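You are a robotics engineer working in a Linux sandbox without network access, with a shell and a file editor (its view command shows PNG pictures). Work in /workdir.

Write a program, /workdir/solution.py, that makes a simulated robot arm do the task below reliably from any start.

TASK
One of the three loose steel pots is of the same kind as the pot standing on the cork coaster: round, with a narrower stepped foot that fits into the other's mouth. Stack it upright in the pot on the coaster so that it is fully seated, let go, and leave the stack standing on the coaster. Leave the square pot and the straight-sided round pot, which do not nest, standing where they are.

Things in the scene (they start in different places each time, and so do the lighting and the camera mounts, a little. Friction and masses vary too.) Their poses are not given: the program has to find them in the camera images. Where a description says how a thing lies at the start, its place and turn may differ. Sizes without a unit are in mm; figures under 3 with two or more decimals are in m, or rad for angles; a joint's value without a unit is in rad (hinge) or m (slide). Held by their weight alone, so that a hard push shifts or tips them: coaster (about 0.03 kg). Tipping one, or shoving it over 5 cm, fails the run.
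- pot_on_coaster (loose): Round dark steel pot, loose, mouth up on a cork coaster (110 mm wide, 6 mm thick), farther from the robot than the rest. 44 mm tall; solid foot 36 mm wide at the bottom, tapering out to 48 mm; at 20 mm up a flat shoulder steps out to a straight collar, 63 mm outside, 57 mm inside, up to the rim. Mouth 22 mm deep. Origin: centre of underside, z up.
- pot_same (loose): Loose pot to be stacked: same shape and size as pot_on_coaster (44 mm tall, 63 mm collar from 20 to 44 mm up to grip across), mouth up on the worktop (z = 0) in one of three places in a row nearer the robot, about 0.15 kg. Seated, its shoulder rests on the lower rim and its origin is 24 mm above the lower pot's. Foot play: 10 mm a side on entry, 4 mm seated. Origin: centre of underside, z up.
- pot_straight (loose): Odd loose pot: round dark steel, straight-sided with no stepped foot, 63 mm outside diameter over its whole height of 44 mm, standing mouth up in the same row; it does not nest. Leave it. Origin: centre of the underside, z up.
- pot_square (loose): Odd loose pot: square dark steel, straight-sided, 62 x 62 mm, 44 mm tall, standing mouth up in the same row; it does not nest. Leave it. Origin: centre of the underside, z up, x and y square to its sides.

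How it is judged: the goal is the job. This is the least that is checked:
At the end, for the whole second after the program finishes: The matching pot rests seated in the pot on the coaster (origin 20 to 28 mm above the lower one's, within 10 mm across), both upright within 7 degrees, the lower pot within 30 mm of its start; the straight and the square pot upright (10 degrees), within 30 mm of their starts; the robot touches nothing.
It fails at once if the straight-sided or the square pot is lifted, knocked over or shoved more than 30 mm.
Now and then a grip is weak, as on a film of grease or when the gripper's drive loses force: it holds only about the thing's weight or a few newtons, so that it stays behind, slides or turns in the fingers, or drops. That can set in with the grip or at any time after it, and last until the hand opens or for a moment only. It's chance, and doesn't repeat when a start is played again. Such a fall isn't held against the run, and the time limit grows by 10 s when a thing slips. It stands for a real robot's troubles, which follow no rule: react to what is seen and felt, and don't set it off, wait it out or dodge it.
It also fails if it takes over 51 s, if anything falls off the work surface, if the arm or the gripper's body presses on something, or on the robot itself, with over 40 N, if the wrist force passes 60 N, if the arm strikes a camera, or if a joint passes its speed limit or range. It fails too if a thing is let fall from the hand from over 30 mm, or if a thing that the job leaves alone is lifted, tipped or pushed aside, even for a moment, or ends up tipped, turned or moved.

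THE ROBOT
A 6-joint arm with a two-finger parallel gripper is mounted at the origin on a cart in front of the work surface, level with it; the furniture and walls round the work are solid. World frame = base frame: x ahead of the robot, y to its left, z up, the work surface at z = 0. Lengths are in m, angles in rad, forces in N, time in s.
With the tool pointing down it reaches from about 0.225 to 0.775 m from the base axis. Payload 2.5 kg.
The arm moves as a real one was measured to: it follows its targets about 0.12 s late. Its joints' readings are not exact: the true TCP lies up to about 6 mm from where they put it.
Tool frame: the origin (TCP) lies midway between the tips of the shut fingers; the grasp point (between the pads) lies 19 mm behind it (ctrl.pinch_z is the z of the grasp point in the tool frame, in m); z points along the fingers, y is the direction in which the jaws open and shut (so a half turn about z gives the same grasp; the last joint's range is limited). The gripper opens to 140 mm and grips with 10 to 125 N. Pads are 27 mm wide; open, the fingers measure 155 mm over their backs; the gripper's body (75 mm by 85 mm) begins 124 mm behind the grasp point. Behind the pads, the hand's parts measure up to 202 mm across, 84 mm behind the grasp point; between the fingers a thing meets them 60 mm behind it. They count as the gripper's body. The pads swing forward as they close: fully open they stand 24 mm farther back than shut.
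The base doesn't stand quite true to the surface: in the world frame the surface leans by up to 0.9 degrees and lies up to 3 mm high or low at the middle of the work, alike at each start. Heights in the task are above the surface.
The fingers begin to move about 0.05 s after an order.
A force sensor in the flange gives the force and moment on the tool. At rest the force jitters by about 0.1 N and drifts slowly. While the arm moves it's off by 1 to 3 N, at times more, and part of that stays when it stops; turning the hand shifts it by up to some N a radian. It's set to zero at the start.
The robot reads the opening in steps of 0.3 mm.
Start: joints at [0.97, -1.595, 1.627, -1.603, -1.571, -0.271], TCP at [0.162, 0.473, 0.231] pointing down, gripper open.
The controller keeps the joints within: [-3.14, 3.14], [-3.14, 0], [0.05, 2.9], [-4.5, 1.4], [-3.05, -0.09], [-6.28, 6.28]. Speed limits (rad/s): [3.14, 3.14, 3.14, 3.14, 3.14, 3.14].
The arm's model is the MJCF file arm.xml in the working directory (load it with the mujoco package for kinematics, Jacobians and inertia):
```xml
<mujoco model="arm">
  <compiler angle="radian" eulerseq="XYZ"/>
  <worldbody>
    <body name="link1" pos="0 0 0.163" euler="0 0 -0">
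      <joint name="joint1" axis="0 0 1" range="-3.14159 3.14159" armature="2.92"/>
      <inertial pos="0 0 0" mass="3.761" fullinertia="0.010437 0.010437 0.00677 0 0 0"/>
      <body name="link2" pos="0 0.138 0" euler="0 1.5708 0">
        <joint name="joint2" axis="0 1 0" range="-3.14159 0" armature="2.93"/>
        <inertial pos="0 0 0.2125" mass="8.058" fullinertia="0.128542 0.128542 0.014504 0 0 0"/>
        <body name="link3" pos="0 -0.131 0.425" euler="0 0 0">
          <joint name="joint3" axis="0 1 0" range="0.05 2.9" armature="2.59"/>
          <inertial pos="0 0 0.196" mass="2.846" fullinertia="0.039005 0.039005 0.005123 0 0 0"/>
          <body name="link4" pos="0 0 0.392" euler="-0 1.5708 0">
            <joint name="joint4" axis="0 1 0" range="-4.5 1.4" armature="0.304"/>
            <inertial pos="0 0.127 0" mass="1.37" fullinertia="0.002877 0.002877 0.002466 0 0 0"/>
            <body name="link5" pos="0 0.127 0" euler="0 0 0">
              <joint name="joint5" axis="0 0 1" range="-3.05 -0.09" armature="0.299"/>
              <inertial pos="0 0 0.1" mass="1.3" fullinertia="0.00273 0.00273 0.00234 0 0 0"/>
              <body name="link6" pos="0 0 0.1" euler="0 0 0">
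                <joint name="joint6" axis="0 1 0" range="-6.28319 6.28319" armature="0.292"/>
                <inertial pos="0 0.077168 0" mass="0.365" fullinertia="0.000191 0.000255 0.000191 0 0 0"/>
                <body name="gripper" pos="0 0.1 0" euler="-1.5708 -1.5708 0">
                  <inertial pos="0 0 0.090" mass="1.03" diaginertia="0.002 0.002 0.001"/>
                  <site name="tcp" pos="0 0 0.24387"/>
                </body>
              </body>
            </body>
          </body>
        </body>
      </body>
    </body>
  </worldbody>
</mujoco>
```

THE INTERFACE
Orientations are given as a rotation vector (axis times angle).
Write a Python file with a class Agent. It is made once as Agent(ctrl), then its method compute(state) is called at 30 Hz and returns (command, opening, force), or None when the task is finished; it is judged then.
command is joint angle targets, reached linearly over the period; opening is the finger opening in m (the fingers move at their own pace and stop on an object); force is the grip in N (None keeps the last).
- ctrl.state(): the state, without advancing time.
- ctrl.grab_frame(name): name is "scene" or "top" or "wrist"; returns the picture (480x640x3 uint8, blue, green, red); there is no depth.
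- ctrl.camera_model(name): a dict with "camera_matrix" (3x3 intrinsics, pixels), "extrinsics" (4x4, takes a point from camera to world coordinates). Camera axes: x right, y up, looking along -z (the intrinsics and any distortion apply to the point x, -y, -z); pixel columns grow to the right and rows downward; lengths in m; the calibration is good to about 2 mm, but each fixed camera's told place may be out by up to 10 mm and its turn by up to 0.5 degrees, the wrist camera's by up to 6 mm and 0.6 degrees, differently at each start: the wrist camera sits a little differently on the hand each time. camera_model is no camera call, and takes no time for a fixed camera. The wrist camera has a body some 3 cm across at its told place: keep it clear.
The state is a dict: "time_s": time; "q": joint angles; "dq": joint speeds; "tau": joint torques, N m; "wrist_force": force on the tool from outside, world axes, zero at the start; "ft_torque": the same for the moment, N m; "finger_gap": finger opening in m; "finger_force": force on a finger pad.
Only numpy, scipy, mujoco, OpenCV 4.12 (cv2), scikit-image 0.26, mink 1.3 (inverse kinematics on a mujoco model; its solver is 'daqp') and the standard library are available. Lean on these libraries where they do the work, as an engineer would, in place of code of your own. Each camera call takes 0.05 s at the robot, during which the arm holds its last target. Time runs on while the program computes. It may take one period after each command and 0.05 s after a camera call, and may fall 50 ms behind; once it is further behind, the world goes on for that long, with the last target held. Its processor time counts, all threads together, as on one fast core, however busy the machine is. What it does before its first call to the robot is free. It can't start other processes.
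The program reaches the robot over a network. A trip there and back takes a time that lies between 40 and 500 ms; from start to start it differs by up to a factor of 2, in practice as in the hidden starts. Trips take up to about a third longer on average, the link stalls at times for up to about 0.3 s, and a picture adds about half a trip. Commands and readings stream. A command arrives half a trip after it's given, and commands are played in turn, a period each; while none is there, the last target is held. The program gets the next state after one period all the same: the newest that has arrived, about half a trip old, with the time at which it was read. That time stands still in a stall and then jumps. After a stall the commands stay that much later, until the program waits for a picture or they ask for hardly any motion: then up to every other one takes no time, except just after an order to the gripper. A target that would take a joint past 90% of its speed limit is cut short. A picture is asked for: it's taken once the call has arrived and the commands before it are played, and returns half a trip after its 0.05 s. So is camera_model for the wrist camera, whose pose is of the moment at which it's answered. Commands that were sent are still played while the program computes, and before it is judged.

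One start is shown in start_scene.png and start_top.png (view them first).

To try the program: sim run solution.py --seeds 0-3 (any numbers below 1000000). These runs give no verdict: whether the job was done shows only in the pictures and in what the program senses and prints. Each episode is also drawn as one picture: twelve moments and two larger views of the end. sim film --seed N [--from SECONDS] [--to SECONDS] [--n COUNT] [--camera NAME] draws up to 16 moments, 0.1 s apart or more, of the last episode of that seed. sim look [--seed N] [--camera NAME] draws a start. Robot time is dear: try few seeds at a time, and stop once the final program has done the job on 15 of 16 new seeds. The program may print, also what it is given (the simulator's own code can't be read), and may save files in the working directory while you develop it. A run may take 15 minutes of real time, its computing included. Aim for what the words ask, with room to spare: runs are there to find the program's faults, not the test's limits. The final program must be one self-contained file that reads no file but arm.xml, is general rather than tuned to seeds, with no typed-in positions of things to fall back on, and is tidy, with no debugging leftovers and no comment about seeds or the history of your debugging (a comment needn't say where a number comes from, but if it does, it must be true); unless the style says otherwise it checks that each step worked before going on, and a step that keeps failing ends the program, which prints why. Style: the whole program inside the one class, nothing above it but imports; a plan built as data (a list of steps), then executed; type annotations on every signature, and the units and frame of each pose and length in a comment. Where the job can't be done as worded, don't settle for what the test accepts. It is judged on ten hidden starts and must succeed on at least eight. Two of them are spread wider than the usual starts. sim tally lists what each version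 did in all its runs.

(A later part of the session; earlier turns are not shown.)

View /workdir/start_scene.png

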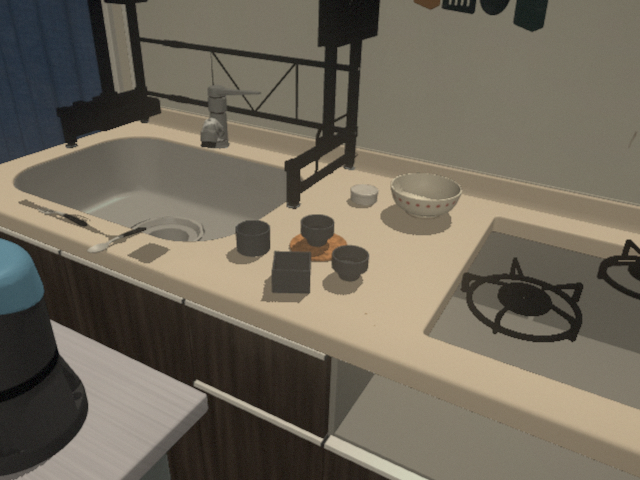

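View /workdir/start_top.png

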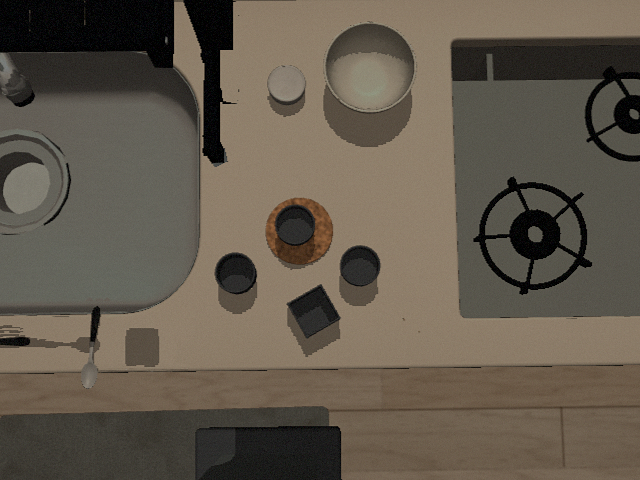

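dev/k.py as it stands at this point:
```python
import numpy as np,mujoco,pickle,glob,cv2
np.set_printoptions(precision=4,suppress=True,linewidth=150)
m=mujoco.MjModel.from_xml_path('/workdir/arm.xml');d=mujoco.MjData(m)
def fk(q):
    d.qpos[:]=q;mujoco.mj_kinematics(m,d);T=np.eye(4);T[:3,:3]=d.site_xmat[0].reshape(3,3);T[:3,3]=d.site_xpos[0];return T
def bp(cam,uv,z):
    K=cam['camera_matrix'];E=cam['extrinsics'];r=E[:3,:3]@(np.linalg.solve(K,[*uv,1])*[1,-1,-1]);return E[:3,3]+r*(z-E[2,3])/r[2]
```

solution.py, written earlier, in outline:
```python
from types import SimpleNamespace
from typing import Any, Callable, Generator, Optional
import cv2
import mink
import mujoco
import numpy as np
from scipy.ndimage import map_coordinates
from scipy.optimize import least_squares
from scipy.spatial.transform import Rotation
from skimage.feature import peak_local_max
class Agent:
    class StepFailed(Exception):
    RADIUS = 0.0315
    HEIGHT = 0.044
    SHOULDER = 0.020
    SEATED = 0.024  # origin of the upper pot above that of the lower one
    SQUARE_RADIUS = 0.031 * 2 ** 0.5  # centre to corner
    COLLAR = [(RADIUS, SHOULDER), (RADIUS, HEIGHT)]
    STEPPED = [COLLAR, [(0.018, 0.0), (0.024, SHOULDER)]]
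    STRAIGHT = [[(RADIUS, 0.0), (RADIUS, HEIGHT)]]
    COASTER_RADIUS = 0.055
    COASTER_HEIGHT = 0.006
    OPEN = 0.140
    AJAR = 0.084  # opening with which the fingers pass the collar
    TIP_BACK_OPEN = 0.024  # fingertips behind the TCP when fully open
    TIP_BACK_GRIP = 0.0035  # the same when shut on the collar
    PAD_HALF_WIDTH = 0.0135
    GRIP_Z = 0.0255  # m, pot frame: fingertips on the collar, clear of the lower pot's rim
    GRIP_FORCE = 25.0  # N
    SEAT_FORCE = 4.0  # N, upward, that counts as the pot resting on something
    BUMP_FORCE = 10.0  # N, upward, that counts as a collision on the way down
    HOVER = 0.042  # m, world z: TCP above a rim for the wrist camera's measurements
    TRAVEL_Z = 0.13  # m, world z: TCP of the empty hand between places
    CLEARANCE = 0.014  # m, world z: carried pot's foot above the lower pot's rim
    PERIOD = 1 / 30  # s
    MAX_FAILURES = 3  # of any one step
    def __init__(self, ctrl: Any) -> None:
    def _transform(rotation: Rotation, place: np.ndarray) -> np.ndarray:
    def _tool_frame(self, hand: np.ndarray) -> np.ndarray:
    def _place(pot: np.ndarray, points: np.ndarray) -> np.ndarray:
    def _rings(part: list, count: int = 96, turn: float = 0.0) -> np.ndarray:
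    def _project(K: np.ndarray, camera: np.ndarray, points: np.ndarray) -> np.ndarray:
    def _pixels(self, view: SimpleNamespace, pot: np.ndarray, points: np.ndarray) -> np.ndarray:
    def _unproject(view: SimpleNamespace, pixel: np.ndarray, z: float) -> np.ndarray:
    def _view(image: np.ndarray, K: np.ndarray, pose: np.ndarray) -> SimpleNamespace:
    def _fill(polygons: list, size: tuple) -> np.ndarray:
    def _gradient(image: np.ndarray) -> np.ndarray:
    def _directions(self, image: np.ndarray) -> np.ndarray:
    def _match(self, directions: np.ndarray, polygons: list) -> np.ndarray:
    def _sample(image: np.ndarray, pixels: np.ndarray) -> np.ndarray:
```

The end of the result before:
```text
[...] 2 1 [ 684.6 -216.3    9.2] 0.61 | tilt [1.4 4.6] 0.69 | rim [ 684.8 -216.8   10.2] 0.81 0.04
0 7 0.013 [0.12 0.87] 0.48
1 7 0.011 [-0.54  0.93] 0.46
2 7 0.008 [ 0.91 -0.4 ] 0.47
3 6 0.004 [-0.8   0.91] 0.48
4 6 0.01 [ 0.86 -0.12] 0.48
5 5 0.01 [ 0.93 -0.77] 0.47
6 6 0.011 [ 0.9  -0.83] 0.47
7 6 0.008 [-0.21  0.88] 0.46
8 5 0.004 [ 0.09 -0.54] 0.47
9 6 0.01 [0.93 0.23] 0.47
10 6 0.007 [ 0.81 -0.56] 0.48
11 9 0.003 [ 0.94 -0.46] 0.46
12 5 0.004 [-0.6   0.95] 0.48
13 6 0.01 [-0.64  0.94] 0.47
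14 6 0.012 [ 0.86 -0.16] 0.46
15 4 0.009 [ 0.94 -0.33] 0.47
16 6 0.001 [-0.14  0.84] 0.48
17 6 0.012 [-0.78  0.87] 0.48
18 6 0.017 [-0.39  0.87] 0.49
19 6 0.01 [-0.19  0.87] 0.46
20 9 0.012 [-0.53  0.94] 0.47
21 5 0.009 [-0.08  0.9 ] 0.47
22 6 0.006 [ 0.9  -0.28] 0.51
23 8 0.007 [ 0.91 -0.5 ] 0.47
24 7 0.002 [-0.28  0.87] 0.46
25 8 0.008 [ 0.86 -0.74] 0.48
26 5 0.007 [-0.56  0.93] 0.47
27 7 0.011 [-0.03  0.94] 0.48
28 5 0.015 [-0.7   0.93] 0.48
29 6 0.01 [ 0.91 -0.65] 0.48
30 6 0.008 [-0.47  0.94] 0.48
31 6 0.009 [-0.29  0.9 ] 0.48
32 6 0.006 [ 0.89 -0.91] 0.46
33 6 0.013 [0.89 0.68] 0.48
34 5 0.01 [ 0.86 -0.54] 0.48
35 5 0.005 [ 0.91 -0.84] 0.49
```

View /workdir/a.png

```bash
cd /workdir/dev; cat > t3.py <<'E'
from k import *
import sys,time;sys.path.insert(0,'..')
from solution import Agent
A=Agent.__new__(Agent)
D=pickle.load(open('p1_4516.pkl','rb'));W=D['w'];o=[]
def row(im,x,y):
    v=A._view(im,None,None);c=(slice(y,y+120),slice(x,x+120))
    r=[im[c]*1.5]+[np.dstack([a[c]]*3) for a in (v.grey*1.5,v.warmth*2+50,v.tone*1.5)]
    o.append(cv2.resize(np.hstack(r).clip(0,255).astype('uint8'),None,fx=4,fy=4,interpolation=0))
row(W[1][0],240,200);row(W[5][0],235,205);row(cv2.imread('look/scene_33.png'),320,200);row(W[2][0],90,250)
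cv2.imwrite('../b.png',np.vstack(o))
print(W[1][0][268,248:264].T, W[1][0][208:230,300].T)
E
python t3.py
```

View /workdir/b.png

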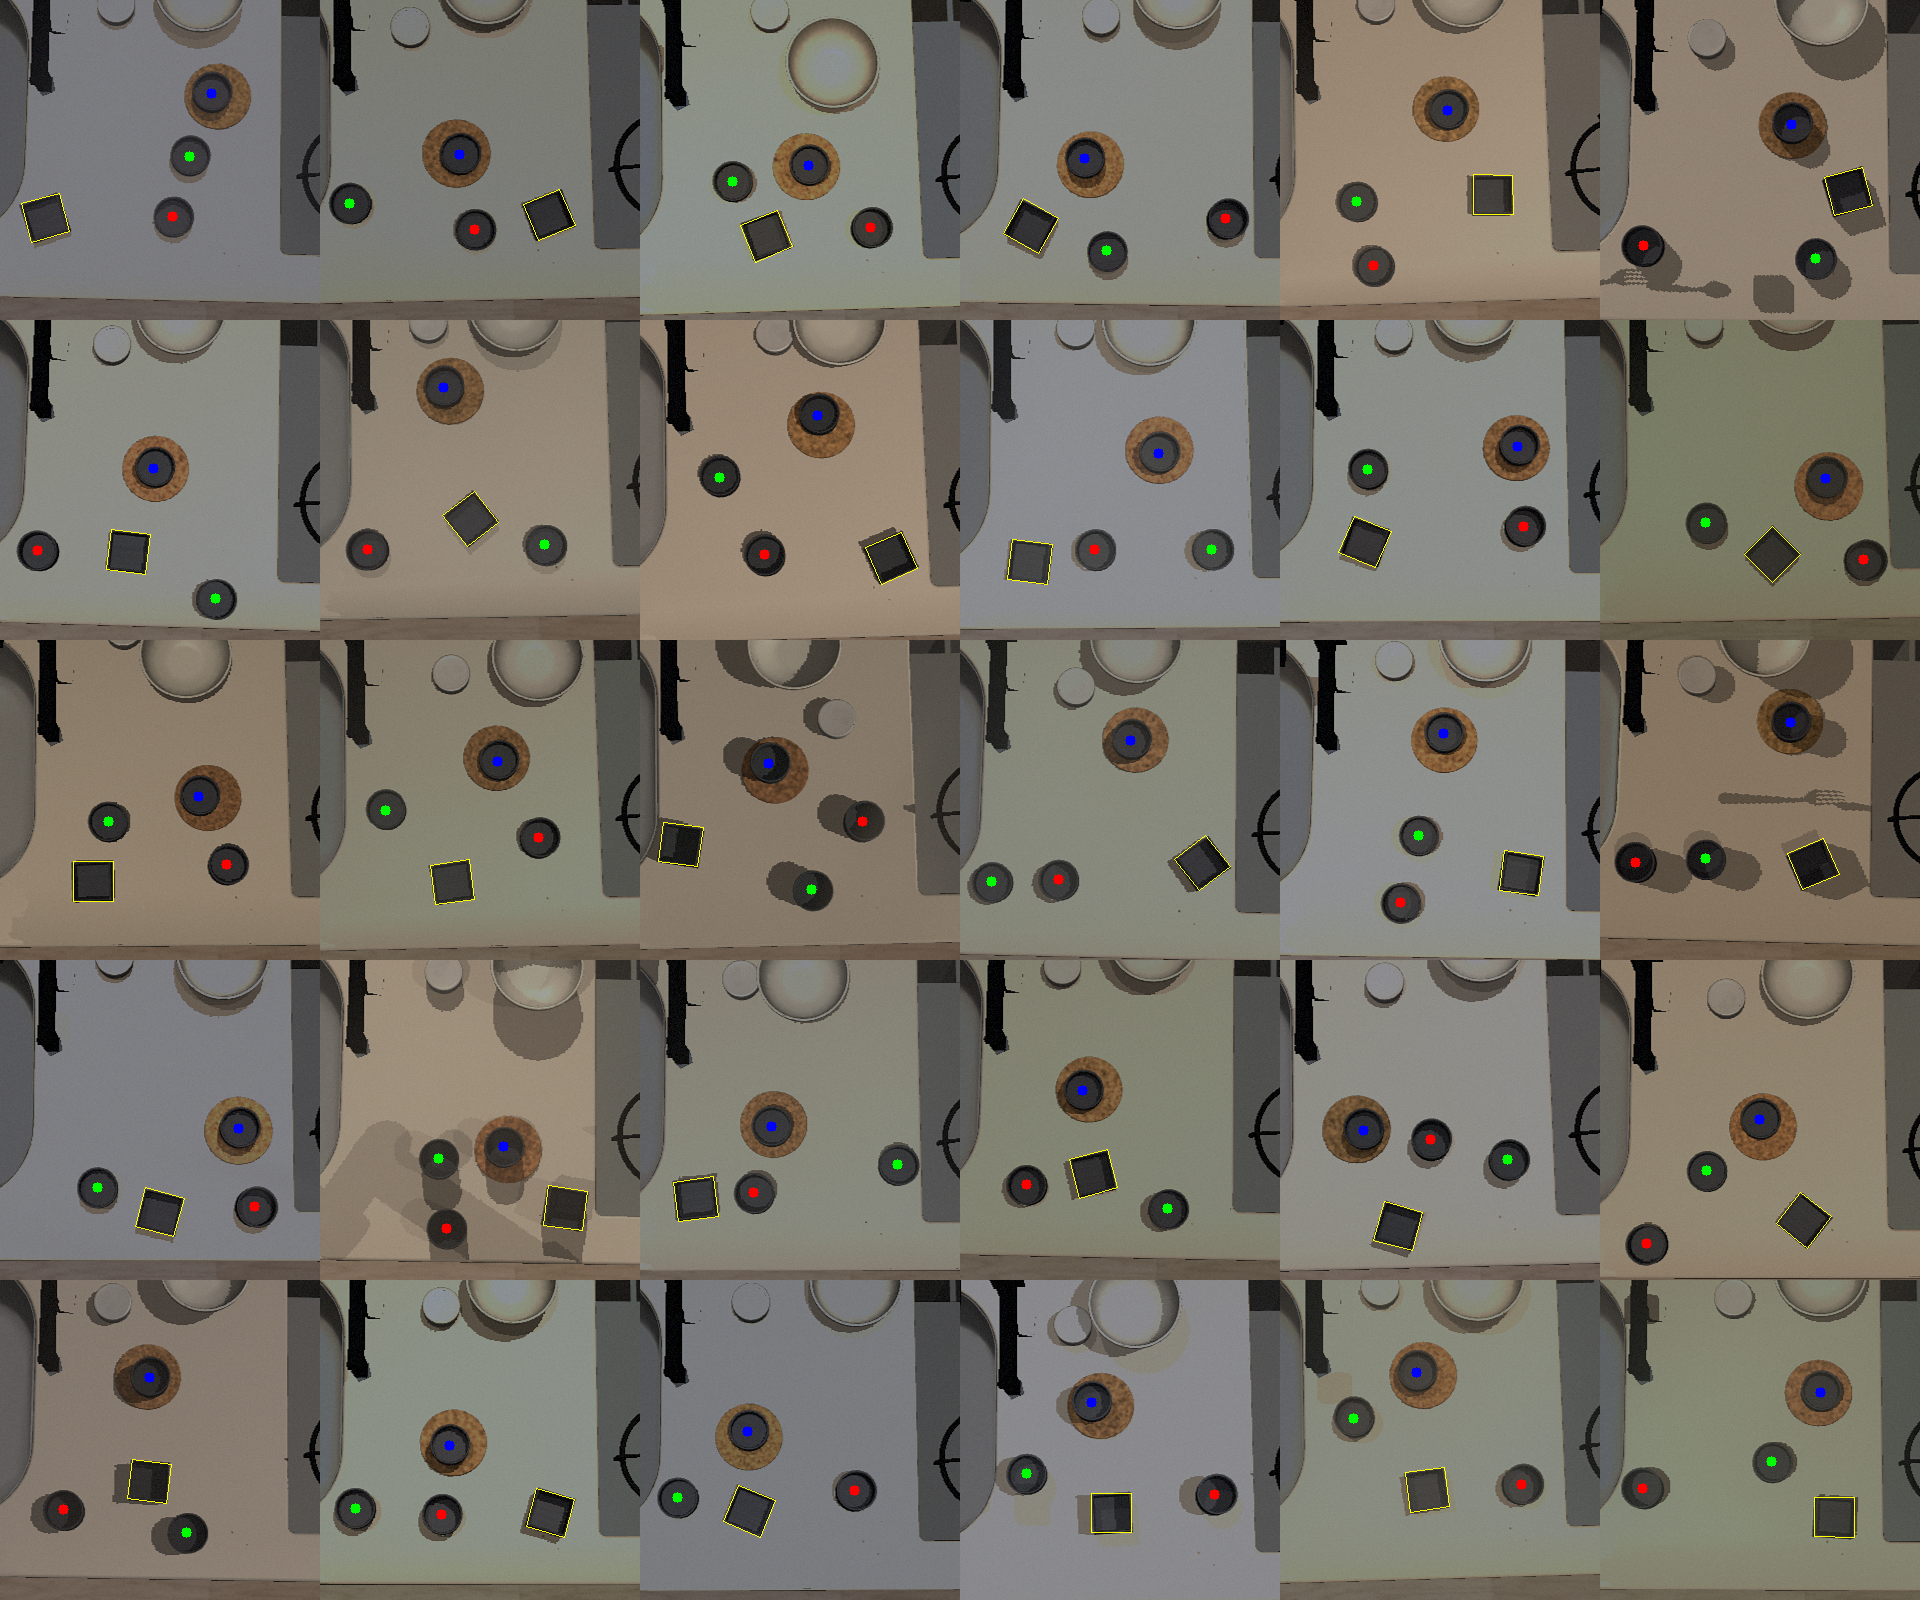

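```text
[[132 130 126 128 132  99  43  57  50  46  41  25  22  26  12  14]
 [159 161 159 160 163 127  41  55  49  43  44  20  21  24  18  20]
 [186 185 182 182 189 142  41  58  54  45  43  23  20  28  22  22]] [[ 75  72  82  74  82  75  29  33  32  24  31  19  31  21  26  34  25  31  36  58  75  61]
 [ 96  92 101  95  98  96  34  27  32  27  29  12  24  26  23  34  25  30  32  54  74  55]
 [108 108 112 109 109 112  34  29  26  29  27  23  29  24  23  31  28  35  29  62  76  64]]
```

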